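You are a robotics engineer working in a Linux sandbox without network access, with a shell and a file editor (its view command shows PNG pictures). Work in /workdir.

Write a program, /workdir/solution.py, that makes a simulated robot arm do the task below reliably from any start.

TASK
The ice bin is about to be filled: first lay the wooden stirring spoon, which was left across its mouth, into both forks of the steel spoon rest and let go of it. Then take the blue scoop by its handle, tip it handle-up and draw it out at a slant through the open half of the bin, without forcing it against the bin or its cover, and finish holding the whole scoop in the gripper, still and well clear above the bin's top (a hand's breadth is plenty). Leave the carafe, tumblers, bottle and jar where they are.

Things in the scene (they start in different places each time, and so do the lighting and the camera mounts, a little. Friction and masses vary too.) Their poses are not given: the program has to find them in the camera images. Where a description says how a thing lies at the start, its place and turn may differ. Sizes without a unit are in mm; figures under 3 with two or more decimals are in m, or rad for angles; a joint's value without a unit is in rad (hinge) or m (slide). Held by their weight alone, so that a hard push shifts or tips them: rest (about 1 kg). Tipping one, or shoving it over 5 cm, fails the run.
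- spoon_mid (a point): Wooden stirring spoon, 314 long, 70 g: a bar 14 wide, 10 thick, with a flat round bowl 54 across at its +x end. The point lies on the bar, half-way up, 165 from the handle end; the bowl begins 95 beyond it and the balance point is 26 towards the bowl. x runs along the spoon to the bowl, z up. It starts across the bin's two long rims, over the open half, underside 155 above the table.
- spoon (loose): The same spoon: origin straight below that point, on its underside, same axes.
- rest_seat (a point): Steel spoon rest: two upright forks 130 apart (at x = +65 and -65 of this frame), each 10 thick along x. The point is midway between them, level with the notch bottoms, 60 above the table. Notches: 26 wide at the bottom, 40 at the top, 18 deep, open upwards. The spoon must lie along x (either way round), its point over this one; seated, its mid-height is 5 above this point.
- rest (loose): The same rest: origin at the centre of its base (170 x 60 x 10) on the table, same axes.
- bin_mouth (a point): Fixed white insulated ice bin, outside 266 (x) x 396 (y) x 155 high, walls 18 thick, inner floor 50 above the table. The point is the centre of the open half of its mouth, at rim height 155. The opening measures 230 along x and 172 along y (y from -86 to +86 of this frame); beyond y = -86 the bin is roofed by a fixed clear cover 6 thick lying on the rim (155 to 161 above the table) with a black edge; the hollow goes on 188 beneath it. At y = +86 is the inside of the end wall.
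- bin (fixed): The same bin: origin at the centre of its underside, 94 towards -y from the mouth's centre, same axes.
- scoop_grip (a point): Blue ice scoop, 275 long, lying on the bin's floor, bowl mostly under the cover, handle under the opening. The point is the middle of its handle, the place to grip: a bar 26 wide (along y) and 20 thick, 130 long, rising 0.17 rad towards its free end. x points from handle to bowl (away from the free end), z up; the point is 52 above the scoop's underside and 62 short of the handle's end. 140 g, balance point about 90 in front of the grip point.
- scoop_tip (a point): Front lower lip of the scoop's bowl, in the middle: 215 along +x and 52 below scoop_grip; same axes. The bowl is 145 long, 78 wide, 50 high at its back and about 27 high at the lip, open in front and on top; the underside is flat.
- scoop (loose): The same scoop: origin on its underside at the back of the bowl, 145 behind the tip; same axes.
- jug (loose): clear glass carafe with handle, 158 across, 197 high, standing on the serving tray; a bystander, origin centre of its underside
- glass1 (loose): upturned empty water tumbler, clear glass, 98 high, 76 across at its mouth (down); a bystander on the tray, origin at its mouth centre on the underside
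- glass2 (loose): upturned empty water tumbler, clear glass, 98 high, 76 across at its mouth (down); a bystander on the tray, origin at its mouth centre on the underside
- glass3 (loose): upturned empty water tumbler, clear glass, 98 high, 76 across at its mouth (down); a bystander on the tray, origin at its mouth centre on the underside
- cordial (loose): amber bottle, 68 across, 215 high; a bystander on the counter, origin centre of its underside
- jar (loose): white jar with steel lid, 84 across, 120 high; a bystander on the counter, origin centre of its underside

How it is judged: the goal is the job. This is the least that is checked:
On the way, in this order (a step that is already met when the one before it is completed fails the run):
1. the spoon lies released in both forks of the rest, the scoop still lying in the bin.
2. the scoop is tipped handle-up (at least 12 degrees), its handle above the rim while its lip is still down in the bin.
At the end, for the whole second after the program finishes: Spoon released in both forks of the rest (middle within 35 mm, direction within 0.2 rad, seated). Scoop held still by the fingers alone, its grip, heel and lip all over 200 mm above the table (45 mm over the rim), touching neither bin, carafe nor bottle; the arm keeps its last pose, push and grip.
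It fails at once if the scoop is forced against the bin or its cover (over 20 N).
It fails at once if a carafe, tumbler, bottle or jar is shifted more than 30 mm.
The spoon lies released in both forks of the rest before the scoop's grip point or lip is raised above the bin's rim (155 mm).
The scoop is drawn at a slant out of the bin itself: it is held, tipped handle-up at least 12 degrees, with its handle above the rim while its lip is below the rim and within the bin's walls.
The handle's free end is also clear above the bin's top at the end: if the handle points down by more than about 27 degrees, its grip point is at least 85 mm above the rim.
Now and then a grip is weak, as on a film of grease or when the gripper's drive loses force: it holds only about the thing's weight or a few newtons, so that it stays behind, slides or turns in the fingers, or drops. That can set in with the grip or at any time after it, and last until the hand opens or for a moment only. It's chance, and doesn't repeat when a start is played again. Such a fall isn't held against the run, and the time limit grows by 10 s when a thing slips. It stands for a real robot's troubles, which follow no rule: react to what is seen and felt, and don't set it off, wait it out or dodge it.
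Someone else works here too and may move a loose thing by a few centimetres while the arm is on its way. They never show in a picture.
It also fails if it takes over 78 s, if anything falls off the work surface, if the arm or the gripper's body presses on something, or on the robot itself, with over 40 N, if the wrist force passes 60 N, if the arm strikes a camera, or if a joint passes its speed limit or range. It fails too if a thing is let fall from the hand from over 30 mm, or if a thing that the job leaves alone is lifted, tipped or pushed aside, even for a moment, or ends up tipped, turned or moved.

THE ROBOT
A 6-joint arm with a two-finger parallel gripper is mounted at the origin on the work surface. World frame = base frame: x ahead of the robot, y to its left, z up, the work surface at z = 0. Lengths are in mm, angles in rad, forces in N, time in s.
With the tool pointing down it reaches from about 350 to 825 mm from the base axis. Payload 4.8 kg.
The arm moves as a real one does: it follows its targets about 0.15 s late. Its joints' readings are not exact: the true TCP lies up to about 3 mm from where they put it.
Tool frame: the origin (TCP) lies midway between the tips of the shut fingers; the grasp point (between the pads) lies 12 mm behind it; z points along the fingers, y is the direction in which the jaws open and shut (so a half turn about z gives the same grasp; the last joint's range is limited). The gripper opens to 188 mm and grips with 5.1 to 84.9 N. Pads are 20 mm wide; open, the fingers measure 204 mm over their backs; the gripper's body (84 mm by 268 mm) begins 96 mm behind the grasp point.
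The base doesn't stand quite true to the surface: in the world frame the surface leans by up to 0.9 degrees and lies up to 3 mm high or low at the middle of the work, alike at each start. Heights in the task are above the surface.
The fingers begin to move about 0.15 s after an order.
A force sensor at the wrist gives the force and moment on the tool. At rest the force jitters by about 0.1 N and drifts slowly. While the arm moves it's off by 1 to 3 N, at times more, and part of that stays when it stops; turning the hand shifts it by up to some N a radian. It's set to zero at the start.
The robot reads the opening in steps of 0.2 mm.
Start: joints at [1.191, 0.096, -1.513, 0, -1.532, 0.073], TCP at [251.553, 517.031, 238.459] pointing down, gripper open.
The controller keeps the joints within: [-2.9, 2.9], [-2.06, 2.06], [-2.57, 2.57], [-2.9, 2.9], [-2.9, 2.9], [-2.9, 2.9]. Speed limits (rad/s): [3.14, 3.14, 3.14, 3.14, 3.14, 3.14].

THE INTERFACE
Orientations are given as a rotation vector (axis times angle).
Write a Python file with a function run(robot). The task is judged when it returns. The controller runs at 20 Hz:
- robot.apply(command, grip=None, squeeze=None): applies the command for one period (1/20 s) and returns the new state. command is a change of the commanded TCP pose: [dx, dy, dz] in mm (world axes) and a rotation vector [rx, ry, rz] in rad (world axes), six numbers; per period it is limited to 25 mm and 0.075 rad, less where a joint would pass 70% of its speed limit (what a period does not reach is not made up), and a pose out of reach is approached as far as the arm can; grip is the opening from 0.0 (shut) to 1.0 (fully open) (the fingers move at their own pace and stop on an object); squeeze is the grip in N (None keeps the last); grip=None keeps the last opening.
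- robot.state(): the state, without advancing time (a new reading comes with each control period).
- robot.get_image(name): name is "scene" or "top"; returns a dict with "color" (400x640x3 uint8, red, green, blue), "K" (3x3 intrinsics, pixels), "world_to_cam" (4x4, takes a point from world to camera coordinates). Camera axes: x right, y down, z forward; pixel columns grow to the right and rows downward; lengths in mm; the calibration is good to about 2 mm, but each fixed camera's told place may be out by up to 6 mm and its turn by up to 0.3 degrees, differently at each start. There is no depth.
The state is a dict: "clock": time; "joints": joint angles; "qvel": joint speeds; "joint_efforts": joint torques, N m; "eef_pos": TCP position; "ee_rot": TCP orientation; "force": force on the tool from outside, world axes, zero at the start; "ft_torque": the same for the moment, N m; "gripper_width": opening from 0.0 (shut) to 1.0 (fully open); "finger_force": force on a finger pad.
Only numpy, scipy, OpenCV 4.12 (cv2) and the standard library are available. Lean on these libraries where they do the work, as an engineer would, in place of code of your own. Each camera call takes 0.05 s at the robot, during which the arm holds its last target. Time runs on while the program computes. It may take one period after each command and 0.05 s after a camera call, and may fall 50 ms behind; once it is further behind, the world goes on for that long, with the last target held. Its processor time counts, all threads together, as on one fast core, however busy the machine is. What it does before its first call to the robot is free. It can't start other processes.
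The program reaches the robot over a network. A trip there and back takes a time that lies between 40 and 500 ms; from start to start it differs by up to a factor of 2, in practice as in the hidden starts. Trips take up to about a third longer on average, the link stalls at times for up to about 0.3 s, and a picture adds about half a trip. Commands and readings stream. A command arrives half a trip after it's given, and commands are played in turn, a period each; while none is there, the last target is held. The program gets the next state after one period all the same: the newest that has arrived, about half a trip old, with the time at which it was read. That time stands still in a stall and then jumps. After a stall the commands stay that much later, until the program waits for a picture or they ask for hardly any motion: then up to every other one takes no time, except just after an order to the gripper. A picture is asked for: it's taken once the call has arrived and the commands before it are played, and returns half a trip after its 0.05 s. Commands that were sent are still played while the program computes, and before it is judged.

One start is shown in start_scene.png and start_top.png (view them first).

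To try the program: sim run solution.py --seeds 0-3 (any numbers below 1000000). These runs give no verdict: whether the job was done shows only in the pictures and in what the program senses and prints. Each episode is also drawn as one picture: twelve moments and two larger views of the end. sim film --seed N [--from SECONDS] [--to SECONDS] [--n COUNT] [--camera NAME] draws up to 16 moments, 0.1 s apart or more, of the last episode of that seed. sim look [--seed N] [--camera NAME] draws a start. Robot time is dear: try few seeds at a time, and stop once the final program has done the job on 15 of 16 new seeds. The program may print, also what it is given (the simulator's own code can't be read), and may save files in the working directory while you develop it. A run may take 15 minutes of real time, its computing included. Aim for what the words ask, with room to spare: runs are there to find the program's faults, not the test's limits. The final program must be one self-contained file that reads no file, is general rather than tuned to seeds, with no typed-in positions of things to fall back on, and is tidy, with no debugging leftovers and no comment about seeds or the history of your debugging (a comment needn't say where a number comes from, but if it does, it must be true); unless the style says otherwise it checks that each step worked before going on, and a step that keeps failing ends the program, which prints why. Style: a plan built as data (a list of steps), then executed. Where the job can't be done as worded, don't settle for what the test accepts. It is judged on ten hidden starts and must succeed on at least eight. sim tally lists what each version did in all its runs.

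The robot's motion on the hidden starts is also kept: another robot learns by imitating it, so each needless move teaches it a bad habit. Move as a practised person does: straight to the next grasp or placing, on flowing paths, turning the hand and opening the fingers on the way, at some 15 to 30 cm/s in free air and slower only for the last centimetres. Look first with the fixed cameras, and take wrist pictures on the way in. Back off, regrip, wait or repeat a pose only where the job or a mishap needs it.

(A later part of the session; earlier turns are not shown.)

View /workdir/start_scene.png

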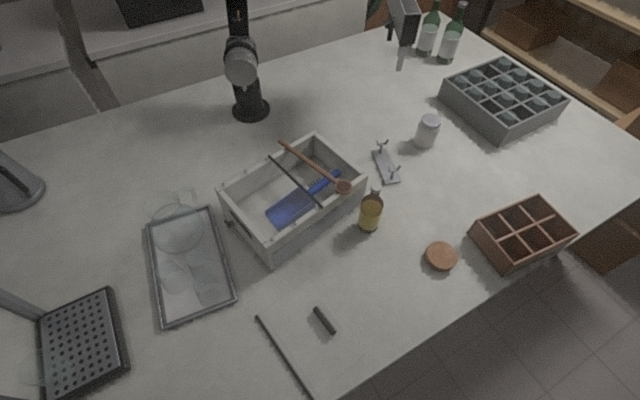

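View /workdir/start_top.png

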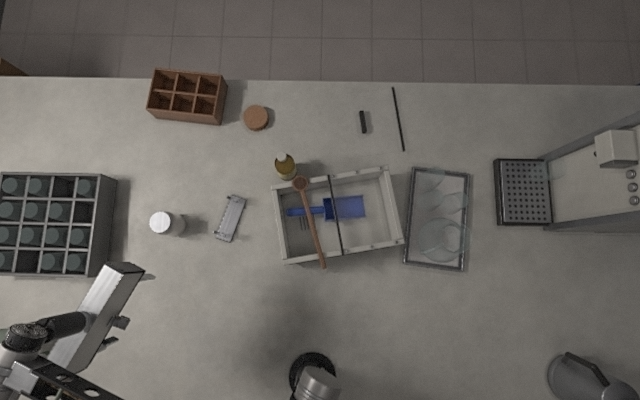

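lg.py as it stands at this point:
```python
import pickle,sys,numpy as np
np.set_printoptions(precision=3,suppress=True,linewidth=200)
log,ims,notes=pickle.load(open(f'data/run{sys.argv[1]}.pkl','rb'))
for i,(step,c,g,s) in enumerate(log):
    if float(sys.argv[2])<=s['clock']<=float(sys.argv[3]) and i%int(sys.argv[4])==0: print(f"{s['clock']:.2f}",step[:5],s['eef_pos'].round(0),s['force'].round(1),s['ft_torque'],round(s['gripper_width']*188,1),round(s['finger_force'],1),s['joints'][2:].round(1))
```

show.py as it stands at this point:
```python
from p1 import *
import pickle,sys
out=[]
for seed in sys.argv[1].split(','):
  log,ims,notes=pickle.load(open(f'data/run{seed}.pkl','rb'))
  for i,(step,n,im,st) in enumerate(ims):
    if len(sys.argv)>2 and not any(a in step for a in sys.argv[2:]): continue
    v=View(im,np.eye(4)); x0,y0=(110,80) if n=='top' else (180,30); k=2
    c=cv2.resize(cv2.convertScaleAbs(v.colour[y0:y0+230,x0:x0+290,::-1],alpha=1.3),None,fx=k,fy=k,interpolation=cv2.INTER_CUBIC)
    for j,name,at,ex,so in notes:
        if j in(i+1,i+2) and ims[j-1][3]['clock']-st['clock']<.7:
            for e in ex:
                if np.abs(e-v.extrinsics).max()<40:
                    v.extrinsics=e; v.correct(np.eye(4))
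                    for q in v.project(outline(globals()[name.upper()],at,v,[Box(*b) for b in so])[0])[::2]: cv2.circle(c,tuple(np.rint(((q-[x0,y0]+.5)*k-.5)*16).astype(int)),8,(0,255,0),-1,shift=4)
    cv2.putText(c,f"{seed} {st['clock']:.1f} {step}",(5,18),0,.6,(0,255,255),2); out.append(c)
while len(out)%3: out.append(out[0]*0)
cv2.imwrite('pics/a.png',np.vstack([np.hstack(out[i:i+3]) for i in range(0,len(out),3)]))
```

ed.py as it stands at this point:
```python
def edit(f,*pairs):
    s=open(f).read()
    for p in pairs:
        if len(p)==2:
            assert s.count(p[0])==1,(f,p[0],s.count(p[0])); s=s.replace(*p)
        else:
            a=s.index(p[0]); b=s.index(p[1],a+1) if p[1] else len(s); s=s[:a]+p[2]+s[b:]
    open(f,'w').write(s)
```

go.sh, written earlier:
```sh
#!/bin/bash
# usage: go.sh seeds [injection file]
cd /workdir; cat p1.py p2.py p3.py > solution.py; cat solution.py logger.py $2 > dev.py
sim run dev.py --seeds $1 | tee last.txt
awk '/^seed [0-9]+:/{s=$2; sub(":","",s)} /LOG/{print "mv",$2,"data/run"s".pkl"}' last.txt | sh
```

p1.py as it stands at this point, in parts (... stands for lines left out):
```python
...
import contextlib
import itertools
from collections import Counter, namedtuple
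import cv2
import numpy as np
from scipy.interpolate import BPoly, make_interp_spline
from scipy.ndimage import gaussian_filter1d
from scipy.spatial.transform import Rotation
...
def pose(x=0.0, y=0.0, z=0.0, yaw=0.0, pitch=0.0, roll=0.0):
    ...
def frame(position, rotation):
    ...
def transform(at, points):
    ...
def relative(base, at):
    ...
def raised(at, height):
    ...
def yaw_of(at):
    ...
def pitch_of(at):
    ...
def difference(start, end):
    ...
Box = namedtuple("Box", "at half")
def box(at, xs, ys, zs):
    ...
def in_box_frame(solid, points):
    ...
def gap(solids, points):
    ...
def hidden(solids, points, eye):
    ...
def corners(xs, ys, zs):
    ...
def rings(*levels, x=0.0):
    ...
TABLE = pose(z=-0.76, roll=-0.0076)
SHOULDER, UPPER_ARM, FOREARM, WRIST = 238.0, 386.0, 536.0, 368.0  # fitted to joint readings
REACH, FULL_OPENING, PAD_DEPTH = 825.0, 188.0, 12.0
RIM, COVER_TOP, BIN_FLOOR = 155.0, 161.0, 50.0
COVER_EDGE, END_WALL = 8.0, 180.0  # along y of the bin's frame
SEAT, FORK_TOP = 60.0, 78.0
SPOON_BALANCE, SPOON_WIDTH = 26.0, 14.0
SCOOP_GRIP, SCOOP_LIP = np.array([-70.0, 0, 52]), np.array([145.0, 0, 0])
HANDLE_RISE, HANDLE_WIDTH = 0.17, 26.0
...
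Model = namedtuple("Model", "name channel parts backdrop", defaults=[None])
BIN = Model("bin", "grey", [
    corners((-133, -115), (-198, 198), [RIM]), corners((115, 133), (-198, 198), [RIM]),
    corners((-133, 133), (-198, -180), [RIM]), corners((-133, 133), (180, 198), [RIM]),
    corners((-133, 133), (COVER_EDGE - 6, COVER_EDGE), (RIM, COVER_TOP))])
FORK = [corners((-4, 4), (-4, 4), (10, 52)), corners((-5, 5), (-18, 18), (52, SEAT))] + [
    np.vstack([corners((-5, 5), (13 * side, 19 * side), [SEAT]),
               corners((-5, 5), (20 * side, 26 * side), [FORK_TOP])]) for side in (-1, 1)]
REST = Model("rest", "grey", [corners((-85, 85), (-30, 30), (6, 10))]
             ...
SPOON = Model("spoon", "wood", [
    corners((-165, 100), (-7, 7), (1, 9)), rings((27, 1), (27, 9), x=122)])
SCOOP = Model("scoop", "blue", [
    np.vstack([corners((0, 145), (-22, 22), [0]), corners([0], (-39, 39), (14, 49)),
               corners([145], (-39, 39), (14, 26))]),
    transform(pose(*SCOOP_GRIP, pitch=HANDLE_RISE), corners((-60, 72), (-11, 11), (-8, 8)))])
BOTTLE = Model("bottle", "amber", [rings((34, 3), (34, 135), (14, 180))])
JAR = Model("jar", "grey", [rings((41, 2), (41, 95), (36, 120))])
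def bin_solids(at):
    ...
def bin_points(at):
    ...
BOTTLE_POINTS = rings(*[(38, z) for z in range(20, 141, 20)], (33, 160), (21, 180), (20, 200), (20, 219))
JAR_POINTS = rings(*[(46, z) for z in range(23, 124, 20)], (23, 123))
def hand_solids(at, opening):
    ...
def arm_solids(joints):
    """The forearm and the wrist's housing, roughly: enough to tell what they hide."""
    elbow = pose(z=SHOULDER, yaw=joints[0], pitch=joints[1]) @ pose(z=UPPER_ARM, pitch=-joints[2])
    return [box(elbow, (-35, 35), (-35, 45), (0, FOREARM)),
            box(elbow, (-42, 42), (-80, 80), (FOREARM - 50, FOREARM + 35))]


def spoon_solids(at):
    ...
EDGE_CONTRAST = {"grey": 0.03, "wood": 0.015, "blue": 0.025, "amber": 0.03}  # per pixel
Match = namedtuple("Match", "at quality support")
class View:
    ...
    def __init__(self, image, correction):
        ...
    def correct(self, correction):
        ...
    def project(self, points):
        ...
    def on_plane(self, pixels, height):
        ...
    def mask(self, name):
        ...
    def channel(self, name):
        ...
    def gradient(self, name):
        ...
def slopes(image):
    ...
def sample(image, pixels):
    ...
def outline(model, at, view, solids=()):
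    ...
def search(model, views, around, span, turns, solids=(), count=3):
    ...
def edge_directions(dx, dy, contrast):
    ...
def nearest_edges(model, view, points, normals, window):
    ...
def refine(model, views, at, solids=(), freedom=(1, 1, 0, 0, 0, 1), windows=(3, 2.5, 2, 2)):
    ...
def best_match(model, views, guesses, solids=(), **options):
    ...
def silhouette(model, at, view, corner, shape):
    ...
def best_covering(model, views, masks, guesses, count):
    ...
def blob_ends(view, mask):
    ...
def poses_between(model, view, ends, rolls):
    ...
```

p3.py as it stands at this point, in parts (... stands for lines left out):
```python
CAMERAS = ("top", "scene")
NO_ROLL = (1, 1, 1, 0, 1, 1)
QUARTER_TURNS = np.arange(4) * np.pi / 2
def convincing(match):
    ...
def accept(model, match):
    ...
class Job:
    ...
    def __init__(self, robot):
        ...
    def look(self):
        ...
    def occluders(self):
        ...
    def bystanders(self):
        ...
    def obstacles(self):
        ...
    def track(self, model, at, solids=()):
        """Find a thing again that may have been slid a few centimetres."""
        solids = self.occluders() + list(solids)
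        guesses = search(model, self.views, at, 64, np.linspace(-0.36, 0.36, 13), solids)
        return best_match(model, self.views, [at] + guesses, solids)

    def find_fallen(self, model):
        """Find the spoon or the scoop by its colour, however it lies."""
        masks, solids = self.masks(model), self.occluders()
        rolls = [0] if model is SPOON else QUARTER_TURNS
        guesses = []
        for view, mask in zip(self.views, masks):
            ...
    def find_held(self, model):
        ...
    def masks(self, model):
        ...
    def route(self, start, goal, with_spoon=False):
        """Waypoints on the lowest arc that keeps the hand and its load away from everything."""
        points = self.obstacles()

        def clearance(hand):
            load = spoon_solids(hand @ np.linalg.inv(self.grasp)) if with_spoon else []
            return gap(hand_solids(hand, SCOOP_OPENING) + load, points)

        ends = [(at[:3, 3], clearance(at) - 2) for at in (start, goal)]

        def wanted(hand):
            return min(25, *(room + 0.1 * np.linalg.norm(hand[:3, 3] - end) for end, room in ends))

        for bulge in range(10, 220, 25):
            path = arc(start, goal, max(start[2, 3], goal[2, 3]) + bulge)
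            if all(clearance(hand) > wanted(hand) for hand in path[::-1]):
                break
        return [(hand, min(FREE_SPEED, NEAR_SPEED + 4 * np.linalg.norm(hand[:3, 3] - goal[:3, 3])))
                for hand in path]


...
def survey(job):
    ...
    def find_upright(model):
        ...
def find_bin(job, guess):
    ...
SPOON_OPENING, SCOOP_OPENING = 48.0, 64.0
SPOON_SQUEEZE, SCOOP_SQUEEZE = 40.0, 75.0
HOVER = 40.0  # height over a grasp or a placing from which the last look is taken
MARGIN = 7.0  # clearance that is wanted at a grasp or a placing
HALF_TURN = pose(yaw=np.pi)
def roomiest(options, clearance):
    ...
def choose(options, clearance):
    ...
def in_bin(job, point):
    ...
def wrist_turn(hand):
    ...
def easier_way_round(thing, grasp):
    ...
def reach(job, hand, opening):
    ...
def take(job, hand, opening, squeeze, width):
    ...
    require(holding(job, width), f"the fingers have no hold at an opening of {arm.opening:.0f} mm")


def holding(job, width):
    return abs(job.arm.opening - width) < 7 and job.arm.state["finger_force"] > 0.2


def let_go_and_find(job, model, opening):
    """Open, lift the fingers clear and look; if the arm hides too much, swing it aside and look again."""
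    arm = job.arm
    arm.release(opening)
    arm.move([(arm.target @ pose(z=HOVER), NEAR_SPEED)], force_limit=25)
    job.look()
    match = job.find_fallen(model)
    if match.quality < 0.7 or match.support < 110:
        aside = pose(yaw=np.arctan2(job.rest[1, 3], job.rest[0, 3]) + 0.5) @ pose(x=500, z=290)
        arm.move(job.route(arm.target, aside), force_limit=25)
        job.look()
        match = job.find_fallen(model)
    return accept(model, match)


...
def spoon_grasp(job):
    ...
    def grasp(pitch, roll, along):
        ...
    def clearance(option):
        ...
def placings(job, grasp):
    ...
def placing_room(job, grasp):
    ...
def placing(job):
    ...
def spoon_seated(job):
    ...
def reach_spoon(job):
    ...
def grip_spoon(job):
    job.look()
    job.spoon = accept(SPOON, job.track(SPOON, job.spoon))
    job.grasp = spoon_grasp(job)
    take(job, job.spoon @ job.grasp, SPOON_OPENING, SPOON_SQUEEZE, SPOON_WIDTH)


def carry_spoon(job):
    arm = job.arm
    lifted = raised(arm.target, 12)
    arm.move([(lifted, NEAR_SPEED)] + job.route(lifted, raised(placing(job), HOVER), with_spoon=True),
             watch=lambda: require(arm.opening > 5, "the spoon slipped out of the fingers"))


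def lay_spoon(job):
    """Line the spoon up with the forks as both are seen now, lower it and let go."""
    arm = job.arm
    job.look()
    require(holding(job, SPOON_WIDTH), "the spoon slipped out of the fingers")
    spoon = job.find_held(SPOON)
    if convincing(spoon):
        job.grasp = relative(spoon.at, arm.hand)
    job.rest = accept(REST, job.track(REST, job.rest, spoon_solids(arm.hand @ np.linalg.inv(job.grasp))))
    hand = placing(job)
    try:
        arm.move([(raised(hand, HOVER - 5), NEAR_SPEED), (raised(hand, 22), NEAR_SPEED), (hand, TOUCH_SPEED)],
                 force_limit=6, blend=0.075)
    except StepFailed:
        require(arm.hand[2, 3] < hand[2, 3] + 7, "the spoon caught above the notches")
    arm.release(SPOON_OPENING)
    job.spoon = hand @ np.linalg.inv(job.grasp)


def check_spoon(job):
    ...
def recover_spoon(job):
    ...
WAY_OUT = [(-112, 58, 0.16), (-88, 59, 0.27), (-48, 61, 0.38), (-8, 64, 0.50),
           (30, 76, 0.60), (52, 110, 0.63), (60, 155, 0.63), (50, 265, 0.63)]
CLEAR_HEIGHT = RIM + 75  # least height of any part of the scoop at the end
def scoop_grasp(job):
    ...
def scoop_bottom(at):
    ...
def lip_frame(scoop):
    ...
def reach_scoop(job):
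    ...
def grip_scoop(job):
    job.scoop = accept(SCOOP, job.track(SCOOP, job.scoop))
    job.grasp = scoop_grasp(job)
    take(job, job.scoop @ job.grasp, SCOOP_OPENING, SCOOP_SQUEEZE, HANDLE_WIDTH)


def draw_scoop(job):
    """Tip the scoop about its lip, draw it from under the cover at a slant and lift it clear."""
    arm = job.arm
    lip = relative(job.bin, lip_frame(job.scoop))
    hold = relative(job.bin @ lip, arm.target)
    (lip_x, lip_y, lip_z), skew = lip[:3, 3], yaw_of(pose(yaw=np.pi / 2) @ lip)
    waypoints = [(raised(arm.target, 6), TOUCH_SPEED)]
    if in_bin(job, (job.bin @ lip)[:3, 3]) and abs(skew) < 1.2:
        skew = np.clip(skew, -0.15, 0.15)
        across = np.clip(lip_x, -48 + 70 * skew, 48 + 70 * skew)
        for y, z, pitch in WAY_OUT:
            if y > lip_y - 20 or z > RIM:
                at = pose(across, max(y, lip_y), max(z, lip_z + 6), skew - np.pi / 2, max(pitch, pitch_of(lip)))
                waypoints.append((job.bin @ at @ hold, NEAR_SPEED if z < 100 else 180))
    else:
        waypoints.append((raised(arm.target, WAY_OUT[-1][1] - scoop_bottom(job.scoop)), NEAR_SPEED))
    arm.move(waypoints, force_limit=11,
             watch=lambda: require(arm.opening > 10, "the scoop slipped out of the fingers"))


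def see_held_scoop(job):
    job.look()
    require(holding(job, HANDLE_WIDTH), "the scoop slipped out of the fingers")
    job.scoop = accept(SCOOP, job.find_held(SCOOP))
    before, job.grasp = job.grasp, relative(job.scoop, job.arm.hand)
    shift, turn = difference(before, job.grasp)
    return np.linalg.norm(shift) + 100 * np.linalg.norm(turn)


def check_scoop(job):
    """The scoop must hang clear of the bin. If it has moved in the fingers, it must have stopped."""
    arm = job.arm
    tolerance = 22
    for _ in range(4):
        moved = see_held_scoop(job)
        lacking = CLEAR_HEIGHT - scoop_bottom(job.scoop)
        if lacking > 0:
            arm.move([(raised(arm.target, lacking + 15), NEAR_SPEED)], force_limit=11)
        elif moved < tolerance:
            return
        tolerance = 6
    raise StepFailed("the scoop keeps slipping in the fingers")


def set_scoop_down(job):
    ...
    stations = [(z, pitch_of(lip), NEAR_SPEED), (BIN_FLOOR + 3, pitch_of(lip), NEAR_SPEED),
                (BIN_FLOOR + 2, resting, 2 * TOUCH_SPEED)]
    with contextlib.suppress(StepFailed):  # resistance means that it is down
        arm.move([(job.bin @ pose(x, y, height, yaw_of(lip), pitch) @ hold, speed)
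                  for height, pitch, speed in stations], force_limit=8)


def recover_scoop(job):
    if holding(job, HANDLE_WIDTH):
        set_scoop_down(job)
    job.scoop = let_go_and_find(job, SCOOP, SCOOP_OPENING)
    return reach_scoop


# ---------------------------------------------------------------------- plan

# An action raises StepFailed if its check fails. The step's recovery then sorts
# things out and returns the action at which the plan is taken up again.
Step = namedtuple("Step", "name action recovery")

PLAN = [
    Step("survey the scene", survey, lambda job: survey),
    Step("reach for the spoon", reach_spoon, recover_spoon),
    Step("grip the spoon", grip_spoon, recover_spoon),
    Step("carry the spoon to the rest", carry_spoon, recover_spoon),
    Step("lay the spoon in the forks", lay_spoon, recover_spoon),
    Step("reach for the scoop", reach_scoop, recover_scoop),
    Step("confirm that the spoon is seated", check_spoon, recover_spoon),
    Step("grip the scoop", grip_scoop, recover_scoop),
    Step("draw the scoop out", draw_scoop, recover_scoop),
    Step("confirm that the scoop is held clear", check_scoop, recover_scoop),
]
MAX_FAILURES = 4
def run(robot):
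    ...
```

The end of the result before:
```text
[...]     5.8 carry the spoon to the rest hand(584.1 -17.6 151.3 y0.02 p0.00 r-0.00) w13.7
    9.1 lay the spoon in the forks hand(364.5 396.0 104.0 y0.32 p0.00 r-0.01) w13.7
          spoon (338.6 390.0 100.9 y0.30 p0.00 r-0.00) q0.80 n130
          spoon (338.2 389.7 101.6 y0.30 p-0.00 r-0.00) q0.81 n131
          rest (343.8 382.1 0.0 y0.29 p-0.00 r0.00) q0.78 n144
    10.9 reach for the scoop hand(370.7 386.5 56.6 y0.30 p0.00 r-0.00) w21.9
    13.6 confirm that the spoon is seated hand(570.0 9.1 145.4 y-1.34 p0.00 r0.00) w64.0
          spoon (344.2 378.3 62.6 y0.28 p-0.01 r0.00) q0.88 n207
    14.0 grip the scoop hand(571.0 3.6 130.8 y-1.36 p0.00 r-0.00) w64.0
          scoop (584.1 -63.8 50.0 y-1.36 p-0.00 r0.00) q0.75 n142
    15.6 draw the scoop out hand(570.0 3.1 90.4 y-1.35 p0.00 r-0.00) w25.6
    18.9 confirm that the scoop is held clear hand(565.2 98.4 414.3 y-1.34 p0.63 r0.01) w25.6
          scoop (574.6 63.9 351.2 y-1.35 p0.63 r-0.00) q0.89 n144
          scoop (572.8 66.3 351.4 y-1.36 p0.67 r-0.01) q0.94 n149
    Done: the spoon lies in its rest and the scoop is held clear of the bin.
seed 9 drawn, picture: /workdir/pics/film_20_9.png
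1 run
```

```bash
cd /workdir; python3 lg.py 4 5.8 7.6 1; python3 show.py 4,9 "grip the spoon" lay carry
```

View /workdir/pics/a.png

View /workdir/pics/film_19_5.png

```text
5.83 grip  [619.  -2. 151.] [ 0.3  3.9 -0.1] [ 0.136 -0.011 -0.047] 47.7 0.0 [-1.5 -0.  -1.4  0.2]
5.88 grip  [619.  -2. 151.] [ 0.3  3.9 -0.2] [ 0.128 -0.01  -0.053] 41.4 0.0 [-1.5 -0.  -1.4  0.2]
5.92 grip  [619.  -2. 151.] [ 0.3  3.9 -0.1] [ 0.139 -0.026 -0.033] 31.2 0.0 [-1.5 -0.  -1.4  0.2]
5.97 grip  [619.  -2. 151.] [ 0.5  4.9 -0.7] [ 0.202 -0.    -0.033] 21.9 0.0 [-1.5 -0.  -1.4  0.2]
6.03 grip  [619.  -2. 151.] [ 0.2  4.1 -0. ] [ 0.197 -0.007 -0.051] 13.7 40.0 [-1.5 -0.  -1.4  0.2]
6.07 grip  [619.  -2. 151.] [ 0.5  3.9 -0.1] [ 0.096 -0.027 -0.032] 13.7 40.0 [-1.5 -0.  -1.4  0.2]
6.12 grip  [619.  -2. 151.] [ 0.4  4.  -0.1] [ 0.172 -0.019 -0.032] 13.7 40.0 [-1.5 -0.  -1.4  0.2]
6.17 carry [619.  -2. 151.] [ 0.4  4.1 -0.1] [ 0.137 -0.029 -0.026] 13.7 40.0 [-1.5 -0.  -1.4  0.2]
6.22 carry [619.  -2. 151.] [0.7 4.  0.2] [ 0.124 -0.043 -0.027] 13.9 9.5 [-1.5 -0.  -1.4  0.2]
6.27 carry [619.  -2. 151.] [0.6 4.  0.1] [ 0.113 -0.033 -0.042] 13.9 4.2 [-1.5 -0.  -1.4  0.2]
6.33 carry [619.  -2. 151.] [0.5 3.9 0. ] [ 0.121 -0.043 -0.044] 13.9 3.6 [-1.5 -0.  -1.4  0.2]
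6.38 carry [619.  -2. 151.] [0.5 3.9 0.1] [ 0.125 -0.07  -0.034] 13.9 3.6 [-1.5 -0.  -1.4  0.2]
6.42 carry [619.  -2. 151.] [ 0.5  3.9 -0. ] [ 0.12  -0.047 -0.029] 13.9 3.6 [-1.5 -0.  -1.4  0.2]
6.47 carry [619.  -2. 151.] [ 0.4  3.8 -0. ] [ 0.124 -0.046 -0.027] 13.9 3.6 [-1.5 -0.  -1.4  0.2]
6.53 carry [619.  -2. 151.] [ 1.6  4.  -0.1] [ 0.145 -0.125 -0.034] 13.9 3.6 [-1.5 -0.  -1.4  0.2]
6.58 carry [617.  -2. 151.] [ 0.5  4.3 -0.9] [ 0.134 -0.043 -0.051] 13.9 3.6 [-1.5 -0.  -1.4  0.2]
6.62 carry [616.  -2. 151.] [ 0.7  3.3 -2.1] [ 0.044 -0.072 -0.031] 13.9 3.6 [-1.5 -0.  -1.4  0.2]
6.67 carry [614.  -1. 155.] [ 0.5  1.8 -2.2] [-0.049 -0.05  -0.035] 13.9 3.6 [-1.5 -0.  -1.4  0.3]
6.72 carry [614.   3. 161.] [-0.4  4.2 -1.2] [-0.015 -0.066 -0.047] 13.9 3.5 [-1.5 -0.  -1.4  0.3]
6.78 carry [613.   8. 169.] [ 0.4  2.8 -1.9] [-0.009 -0.068 -0.042] 6.3 0.0 [-1.5 -0.  -1.4  0.3]
6.83 carry [610.  16. 176.] [0.7 3.7 0.4] [ 0.025 -0.064 -0.029] 2.2 0.0 [-1.5 -0.  -1.4  0.3]
6.88 carry [608.  26. 182.] [ 0.4  3.8 -0.8] [ 0.049  0.    -0.062] 0.9 0.0 [-1.5 -0.  -1.4  0.3]
6.92 carry [605.  35. 187.] [1.  4.9 0.9] [ 0.082 -0.004 -0.06 ] 0.4 0.0 [-1.5 -0.  -1.5  0.3]
6.97 carry [602.  48. 194.] [3.  3.9 2.1] [ 0.169 -0.039 -0.032] 0.4 0.0 [-1.5 -0.  -1.5  0.3]
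7.03 carry [599.  59. 198.] [0.8 4.7 2. ] [ 0.162  0.013 -0.063] 0.4 0.0 [-1.5 -0.  -1.5  0.3]
7.07 carry [596.  68. 199.] [-1.6  9.3  1. ] [ 0.751  0.079 -0.01 ] 0.4 0.0 [-1.5 -0.  -1.5  0.4]
7.12 carry [594.  71. 199.] [ 0.7  2.4 -0.2] [ 0.036 -0.005 -0.039] 5.6 0.0 [-1.5 -0.  -1.5  0.4]
7.17 carry [593.  71. 199.] [0.2 3.6 0.1] [ 0.119 -0.002 -0.046] 15.4 0.0 [-1.5 -0.  -1.5  0.4]
7.22 carry [592.  72. 199.] [ 0.2  4.  -0.2] [ 0.164 -0.011 -0.049] 26.7 0.0 [-1.5 -0.  -1.5  0.4]
7.28 carry [591.  72. 198.] [0.5 4.2 0.2] [ 0.132 -0.016 -0.034] 38.4 0.0 [-1.5 -0.  -1.5  0.4]
7.33 carry [591.  72. 198.] [1.1 3.8 0.3] [ 0.101 -0.017 -0.038] 44.7 0.0 [-1.5 -0.  -1.5  0.4]
7.38 carry [591.  72. 198.] [ 0.5  3.9 -0.2] [ 0.15  -0.036 -0.024] 46.8 0.0 [-1.5 -0.  -1.5  0.4]
7.42 carry [591.  72. 198.] [ 0.7  4.1 -0.2] [ 0.138 -0.005 -0.034] 47.5 0.0 [-1.5 -0.  -1.5  0.4]
7.47 carry [591.  71. 198.] [0.7 4.1 0.1] [ 0.107 -0.018 -0.027] 47.9 0.0 [-1.5 -0.  -1.5  0.4]
7.53 carry [590.  71. 198.] [0.7 3.9 0. ] [ 0.122 -0.05  -0.041] 47.9 0.0 [-1.5 -0.  -1.5  0.4]
7.58 carry [590.  71. 199.] [0.5 3.9 0.3] [ 0.136 -0.049 -0.048] 47.9 0.0 [-1.5 -0.  -1.5  0.4]
```

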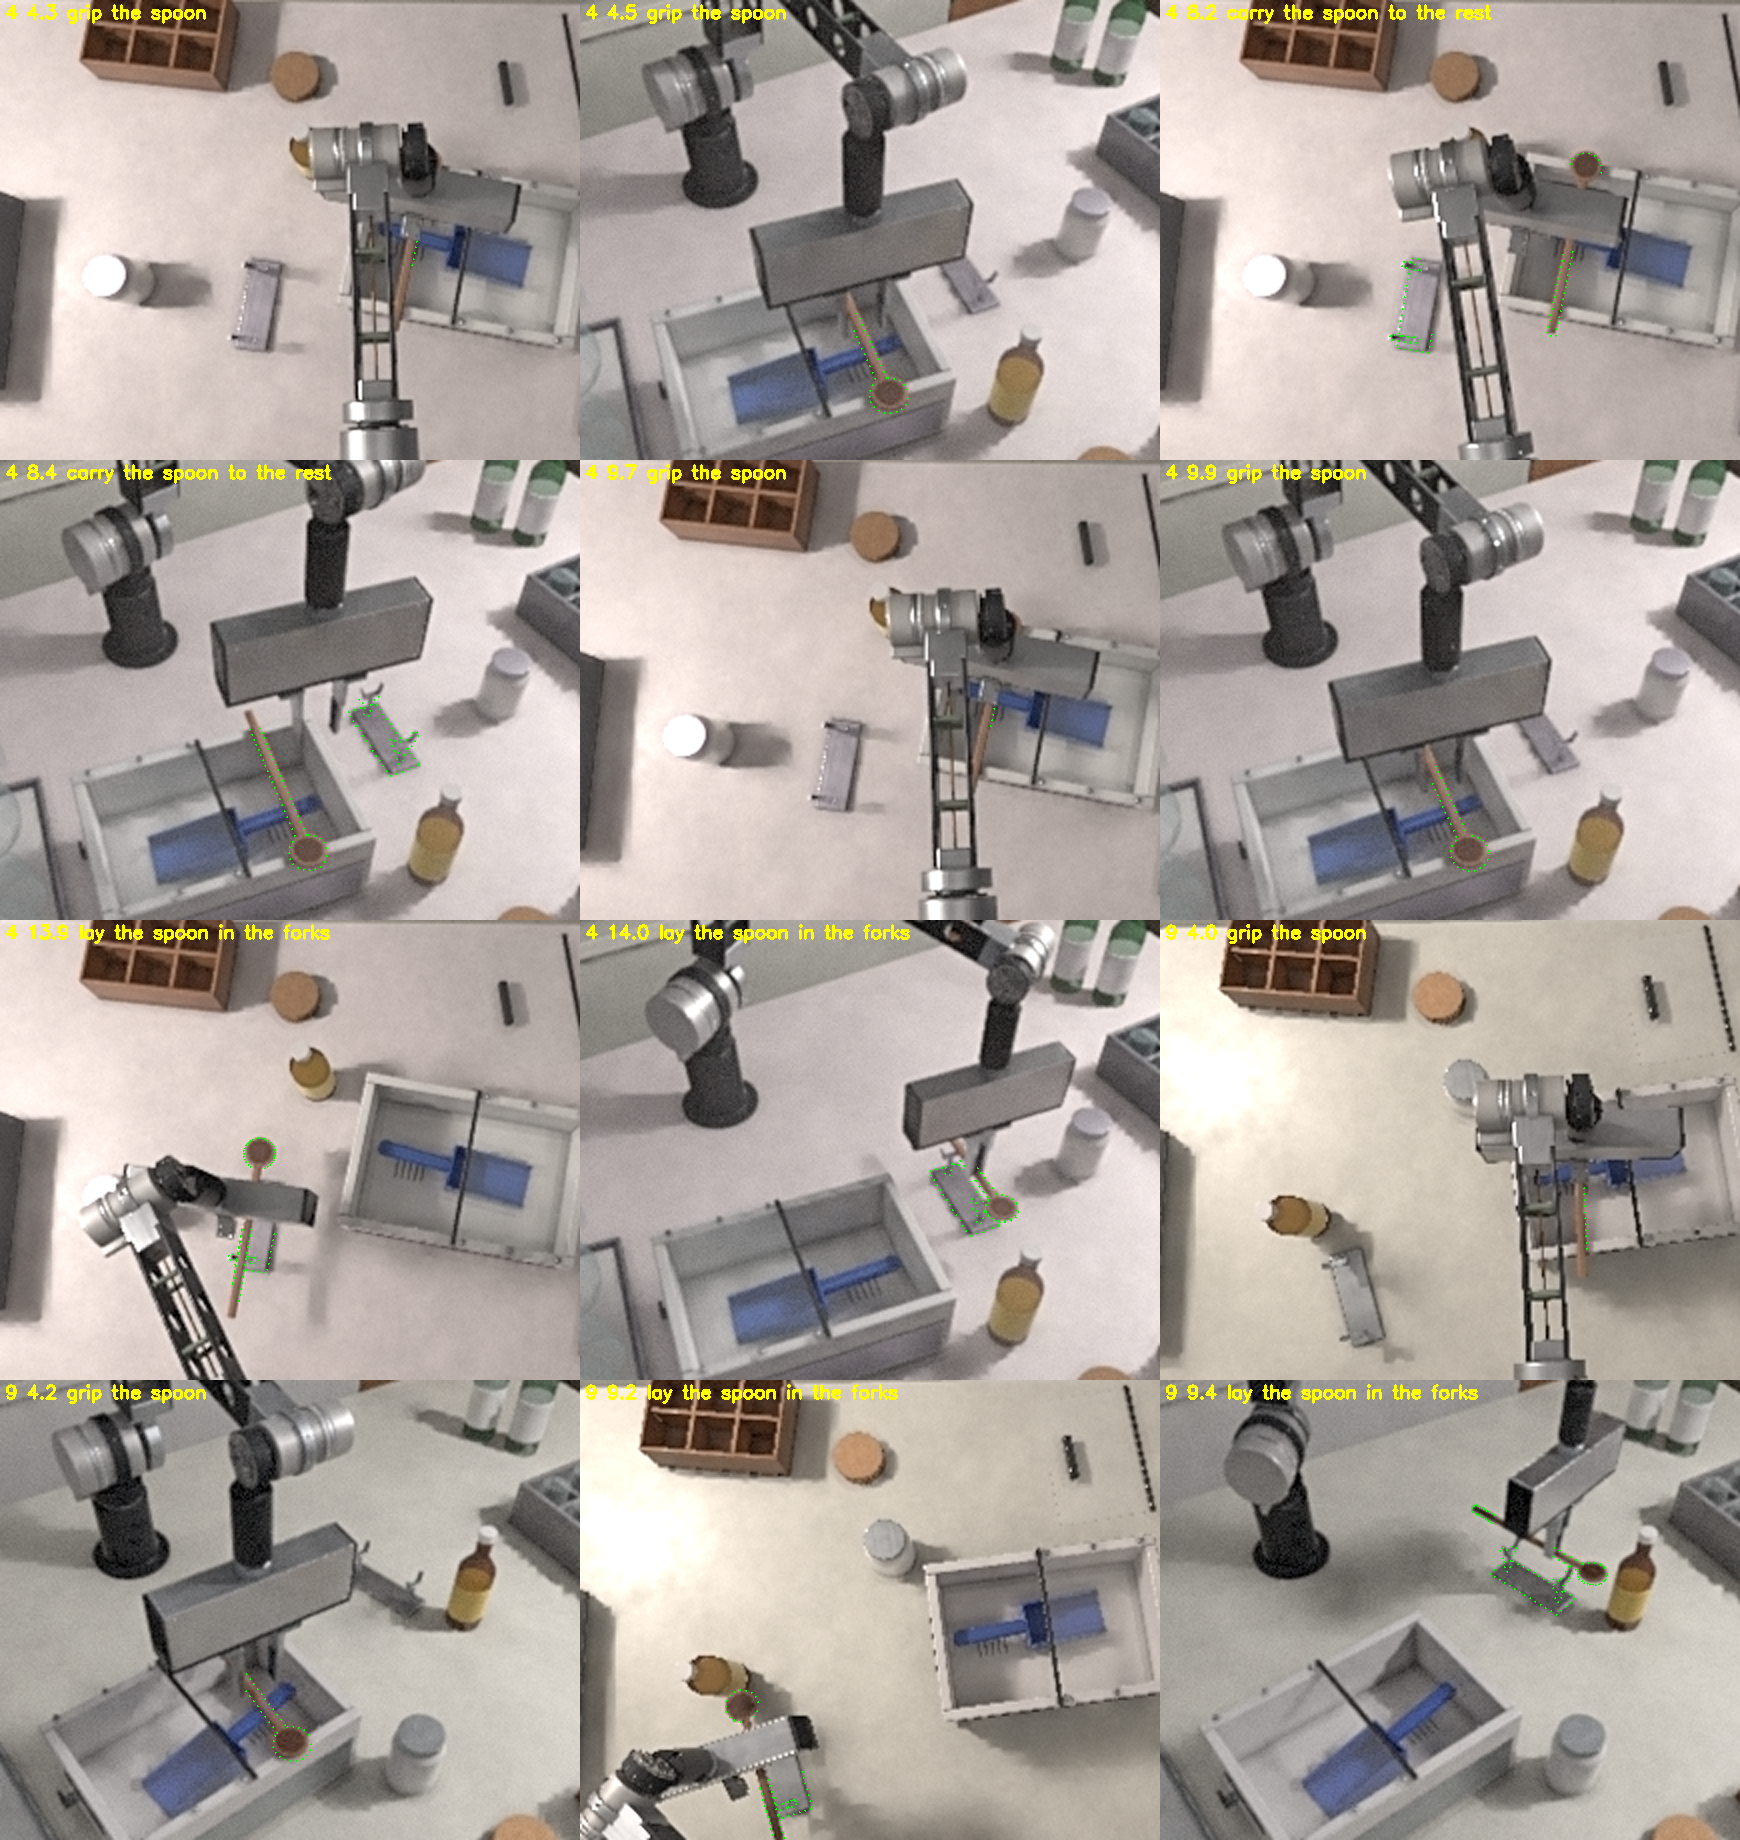

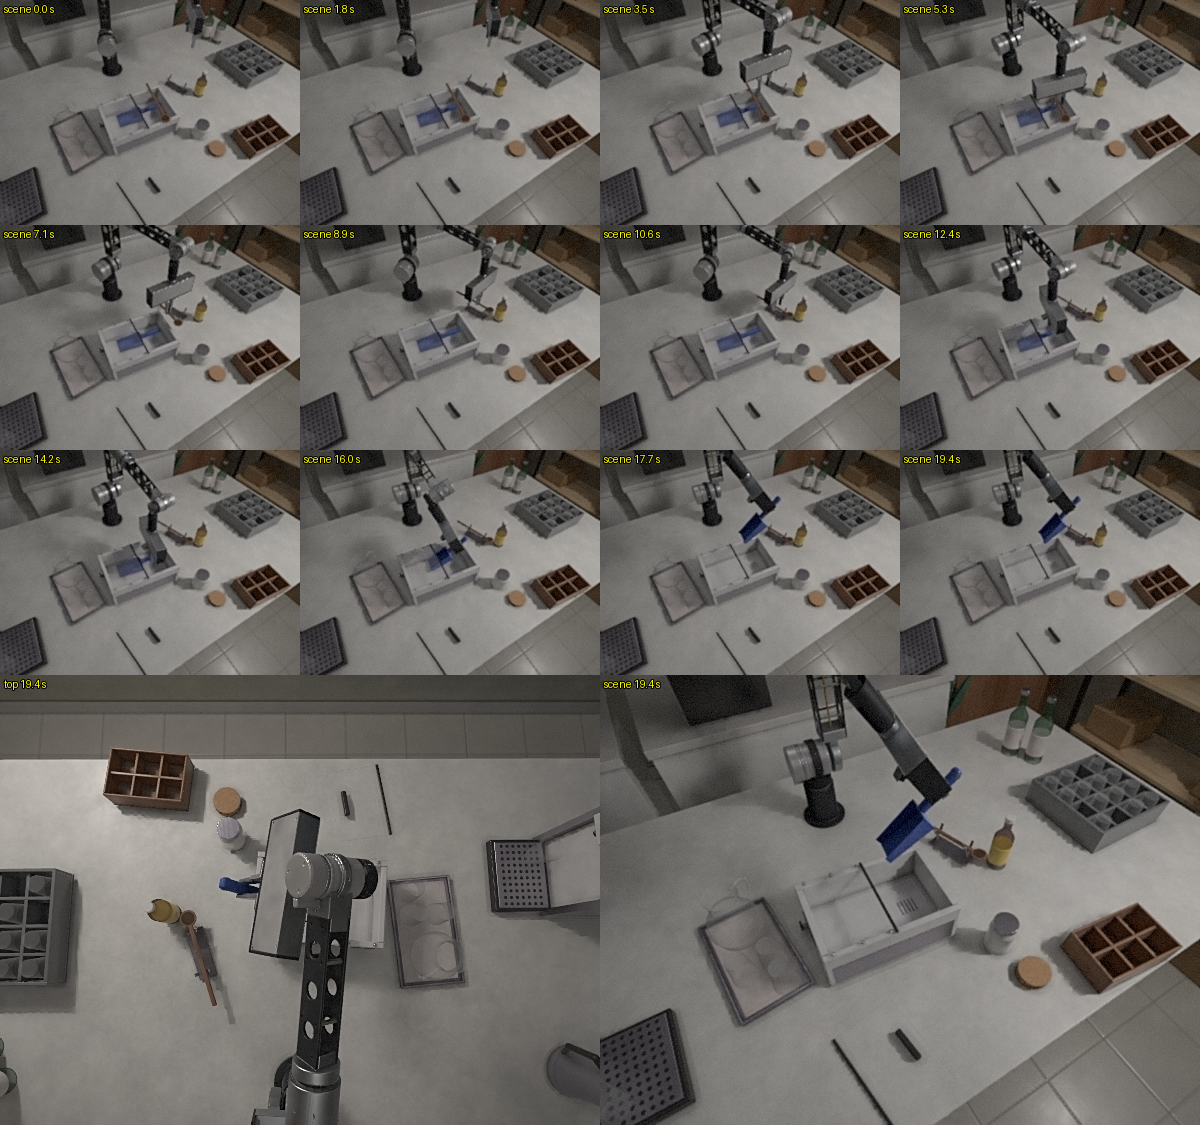

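```bash
cd /workdir; python3 - <<'E'
from ed import edit
edit('p1.py',("(-35, 35), (-35, 45), (0, FOREARM)","(-30, 30), (-20, 42), (0, FOREARM)"))
edit('p3.py',
('''        return best_match(model, self.views, [at] + guesses, solids)
''','''        return best_match(model, self.views, [at] + guesses, solids)

    def confirm(self, model, at, solids=()):
        """A half-hidden thing's new pose if it was moved, or else the pose seen earlier."""
        now = accept(model, self.track(model, at, solids))
        shift, turn = difference(at, now)
        return at if np.linalg.norm(shift) < 4 and np.linalg.norm(turn) < 0.06 else now
'''),
('''        points = self.obstacles()

        def clearance(hand):''','''        if np.linalg.norm(difference(start, goal)[0]) < 25:
            return [(goal, NEAR_SPEED)]
        points = self.obstacles()

        def clearance(hand):'''),
("job.spoon = accept(SPOON, job.track(SPOON, job.spoon))","job.spoon = job.confirm(SPOON, job.spoon)"),
("job.scoop = accept(SCOOP, job.track(SCOOP, job.scoop))","job.scoop = job.confirm(SCOOP, job.scoop)"),
("job.rest = accept(REST, job.track(REST, job.rest, spoon_solids(arm.hand @ np.linalg.inv(job.grasp))))","job.rest = job.confirm(REST, job.rest, spoon_solids(arm.hand @ np.linalg.inv(job.grasp)))"),
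("def let_go_and_find(",'''def gripping_firmly(job, squeeze):
    return job.arm.state["finger_force"] > 0.3 * squeeze


def let_go_and_find('''),
('''    arm.release(opening)
    arm.move([(arm.target @ pose(z=HOVER), NEAR_SPEED)], force_limit=25)
''','''    empty = arm.opening < 10
    arm.release(opening)
    if not empty:
        arm.move([(arm.target @ pose(z=HOVER), NEAR_SPEED)], force_limit=25)
'''),
("def carry_spoon(","def lay_spoon(",'''def carry_spoon(job):
    arm = job.arm
    start = arm.target

    def watch():
        require(arm.opening > 5, "the spoon slipped out of the fingers")
        pick_up = job.spoon @ job.grasp
        if not gripping_firmly(job, SPOON_SQUEEZE) and np.linalg.norm(difference(pick_up, arm.target)[0]) < 20:
            arm.move([(start, NEAR_SPEED)], blend=0.05)
            arm.release(SPOON_OPENING)
            raise StepFailed("the grip was weak at lift-off")

    lifted = raised(start, 12)
    arm.move([(lifted, NEAR_SPEED)] + job.route(lifted, raised(placing(job), HOVER), with_spoon=True),
             watch=watch)


'''),
('''             watch=lambda: require(arm.opening > 10, "the scoop slipped out of the fingers"))''','''             watch=lambda: require(gripping_firmly(job, SCOOP_SQUEEZE), "the grip on the scoop gave way"))'''),
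('''def see_held_scoop(job):
''','''def see_held_scoop(job):
    """Find the scoop in the hand; return how far it has moved in the fingers."""
'''),
('''        lacking = CLEAR''','''        require(gripping_firmly(job, SCOOP_SQUEEZE), "the grip on the scoop gave way")
        lacking = CLEAR'''),
('''    see_held_scoop(job)
    lip =''','''    lip ='''),
("def recover_scoop(","# -----",'''def recover_scoop(job):
    if holding(job, HANDLE_WIDTH):
        see_held_scoop(job)
        set_scoop_down(job)
    job.scoop = let_go_and_find(job, SCOOP, SCOOP_OPENING)
    return reach_scoop


'''))
E
mk(){ cat > inj_$1.py <<E

def _inject(s,grip,squeeze):
    if s.step.startswith('$2') and not getattr(s,'done',0):
        if '$4'=='weak' and s.n==$3: s.done=1; print('INJECT weak'); return 0.0,5.1
        if '$4'=='drop':
            if s.n==$3: print('INJECT drop'); return 0.2,None
            if s.n==$3+4: s.done=1; return (0.0 if grip is None else grip),None
    return grip,squeeze
E
}
mk a draw 14 weak; mk b draw 56 weak; mk c carry 17 drop
./go.sh 6 inj_a.py | sed -n '1,2p;/INJECT/,$p'; ./go.sh 7 inj_b.py | sed -n '1,2p;/INJECT/,$p'; ./go.sh 8 inj_c.py | sed -n '1,2p;/INJECT/,$p'
```

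```text
seed 6: ran (34.87 s, 2.08 s of it while the program computed)
  peaks (forces smoothed over 0.04 s; joint_speed as a share of its limit): {'wrist_N': 5.06, 'joint_speed': 0.47}
    INJECT weak
          scoop (596.2 -68.6 74.4 y-1.41 p-0.30 r1.66) q0.35 n59
          scoop (258.0 467.0 207.8 y-2.94 p1.36 r-0.77) q0.50 n68
    21.4 reach for the scoop hand(236.9 439.8 290.7 y1.08 p0.00 r-0.01) w26.0
    23.3 confirm that the spoon is seated hand(237.0 432.7 308.8 y2.47 p0.40 r-0.03) w64.0
          spoon (467.2 301.5 62.9 y0.28 p-0.01 r0.00) q0.69 n169
    23.6 grip the scoop hand(235.3 432.6 309.8 y2.53 p0.42 r-0.02) w64.0
          scoop (307.1 459.0 207.1 y-2.96 p1.30 r-0.97) q0.21 n37
    Could not grip the scoop: the scoop cannot be made out in the pictures.
          scoop (321.3 578.8 -1.3 y-2.11 p0.07 r0.01) q0.82 n207
    25.4 reach for the scoop hand(221.9 440.7 346.3 y2.53 p0.42 r-0.02) w64.0
    27.9 confirm that the spoon is seated hand(357.4 633.4 92.8 y1.03 p0.00 r-0.01) w64.0
          spoon (466.3 301.5 62.7 y0.28 p-0.00 r0.00) q0.69 n172
    28.3 grip the scoop hand(357.0 633.8 84.4 y1.03 p0.00 r-0.01) w64.0
          scoop (321.5 579.0 -1.3 y-2.11 p0.07 r0.01) q0.81 n181
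    29.9 draw the scoop out hand(355.4 634.6 44.0 y1.04 p0.00 r-0.01) w25.6
    33.0 confirm that the scoop is held clear hand(356.2 634.1 306.5 y1.03 p0.00 r-0.01) w25.6
          scoop (323.2 578.6 275.9 y-2.13 p0.07 r0.01) q0.74 n197
          scoop (323.1 579.3 276.2 y-2.14 p0.07 r0.01) q0.75 n198
    Done: the spoon lies in its rest and the scoop is held clear of the bin.
seed 6 drawn, picture: /workdir/pics/film_21_6.png
1 run
seed 7: ran (31.41 s, 1.44 s of it while the program computed)
  peaks (forces smoothed over 0.04 s; joint_speed as a share of its limit): {'wrist_N': 3.86, 'joint_speed': 0.47}
    INJECT weak
    Could not draw the scoop out: the grip on the scoop gave way.
          scoop (560.2 104.3 322.0 y-1.54 p0.63 r0.04) q0.19 n28
          scoop (555.0 135.3 324.1 y-1.59 p0.90 r0.01) q0.65 n87
          scoop (544.1 44.9 86.2 y-1.65 p0.33 r-0.01) q0.81 n198
    23.9 reach for the scoop hand(555.7 161.2 219.2 y1.54 p-0.17 r-0.01) w64.0
    24.8 confirm that the spoon is seated hand(551.6 95.8 200.5 y1.49 p-0.01 r-0.01) w64.0
          spoon (406.7 275.8 57.1 y0.02 p-0.10 r0.00) q0.87 n93
    25.3 grip the scoop hand(549.8 91.7 186.6 y1.49 p0.00 r0.00) w64.0
          scoop (543.3 45.4 86.4 y-1.64 p0.33 r-0.00) q0.75 n142
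    26.9 draw the scoop out hand(549.4 93.3 146.2 y1.50 p0.00 r0.00) w25.6
    29.5 confirm that the scoop is held clear hand(554.5 140.7 411.4 y1.50 p-0.30 r-0.01) w25.6
          scoop (552.3 112.9 353.6 y-1.66 p0.63 r-0.01) q0.62 n112
          scoop (554.3 111.6 357.1 y-1.68 p0.65 r-0.02) q0.70 n126
    Done: the spoon lies in its rest and the scoop is held clear of the bin.
seed 7 drawn, picture: /workdir/pics/film_22_7.png
1 run
seed 8: stopped at 33.11 s: the force at the wrist passed 60 N (33.11 s, 2.17 s of it while the program computed)
  peaks (forces smoothed over 0.04 s; joint_speed as a share of its limit): {'wrist_N': 60.01, 'joint_speed': 0.21}; upsets: ['rest was moved 16 mm at 7.6 s']
    INJECT drop
    Could not carry the spoon to the rest: the spoon slipped out of the fingers.
          spoon (691.8 166.3 109.0 y2.41 p0.82 r-0.13) q0.22 n31
          spoon (508.2 219.9 -3.7 y0.04 p-0.04 r-0.00) q0.91 n149
          rest (480.7 306.7 0.0 y-0.10 p-0.00 r0.00) q0.74 n217
    11.3 reach for the spoon hand(246.8 433.7 290.3 y1.06 p0.00 r-0.00) w47.9
    13.7 grip the spoon hand(484.0 232.7 53.3 y0.05 p0.00 r-0.40) w47.9
          spoon (508.0 219.4 0.0 y0.05 p-0.00 r0.00) q0.89 n111
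    Could not grip the spoon: the hand met a resistance of 9 N.
          spoon (584.5 198.8 138.5 y0.32 p1.08 r-0.07) q0.19 n35
          spoon (508.3 220.1 -5.1 y0.04 p-0.05 r-0.00) q0.93 n149
          rest (481.7 308.2 0.0 y-0.07 p-0.00 r0.00) q0.76 n222
    20.2 reach for the spoon hand(241.5 436.9 290.7 y1.07 p0.00 r-0.01) w47.9
    22.6 grip the spoon hand(483.5 232.6 76.5 y0.05 p0.00 r-0.40) w47.9
          spoon (508.0 219.2 0.0 y0.05 p-0.00 r0.00) q0.88 n111
    Could not grip the spoon: the hand met a resistance of 12 N.
          spoon (584.0 199.3 136.9 y0.33 p1.08 r-0.04) q0.19 n36
          spoon (508.6 220.7 -8.3 y0.04 p-0.07 r-0.00) q0.92 n147
          rest (481.9 308.2 0.0 y-0.07 p-0.00 r0.00) q0.78 n226
    29.2 reach for the spoon hand(241.1 437.1 290.9 y1.07 p0.00 r-0.01) w47.9
    31.6 grip the spoon hand(496.6 234.0 40.8 y0.14 p-0.30 r-0.42) w47.9
          spoon (508.7 220.9 -8.3 y0.04 p-0.07 r0.00) q0.89 n102
seed 8 drawn, picture: /workdir/pics/film_23_8.png
1 run
```

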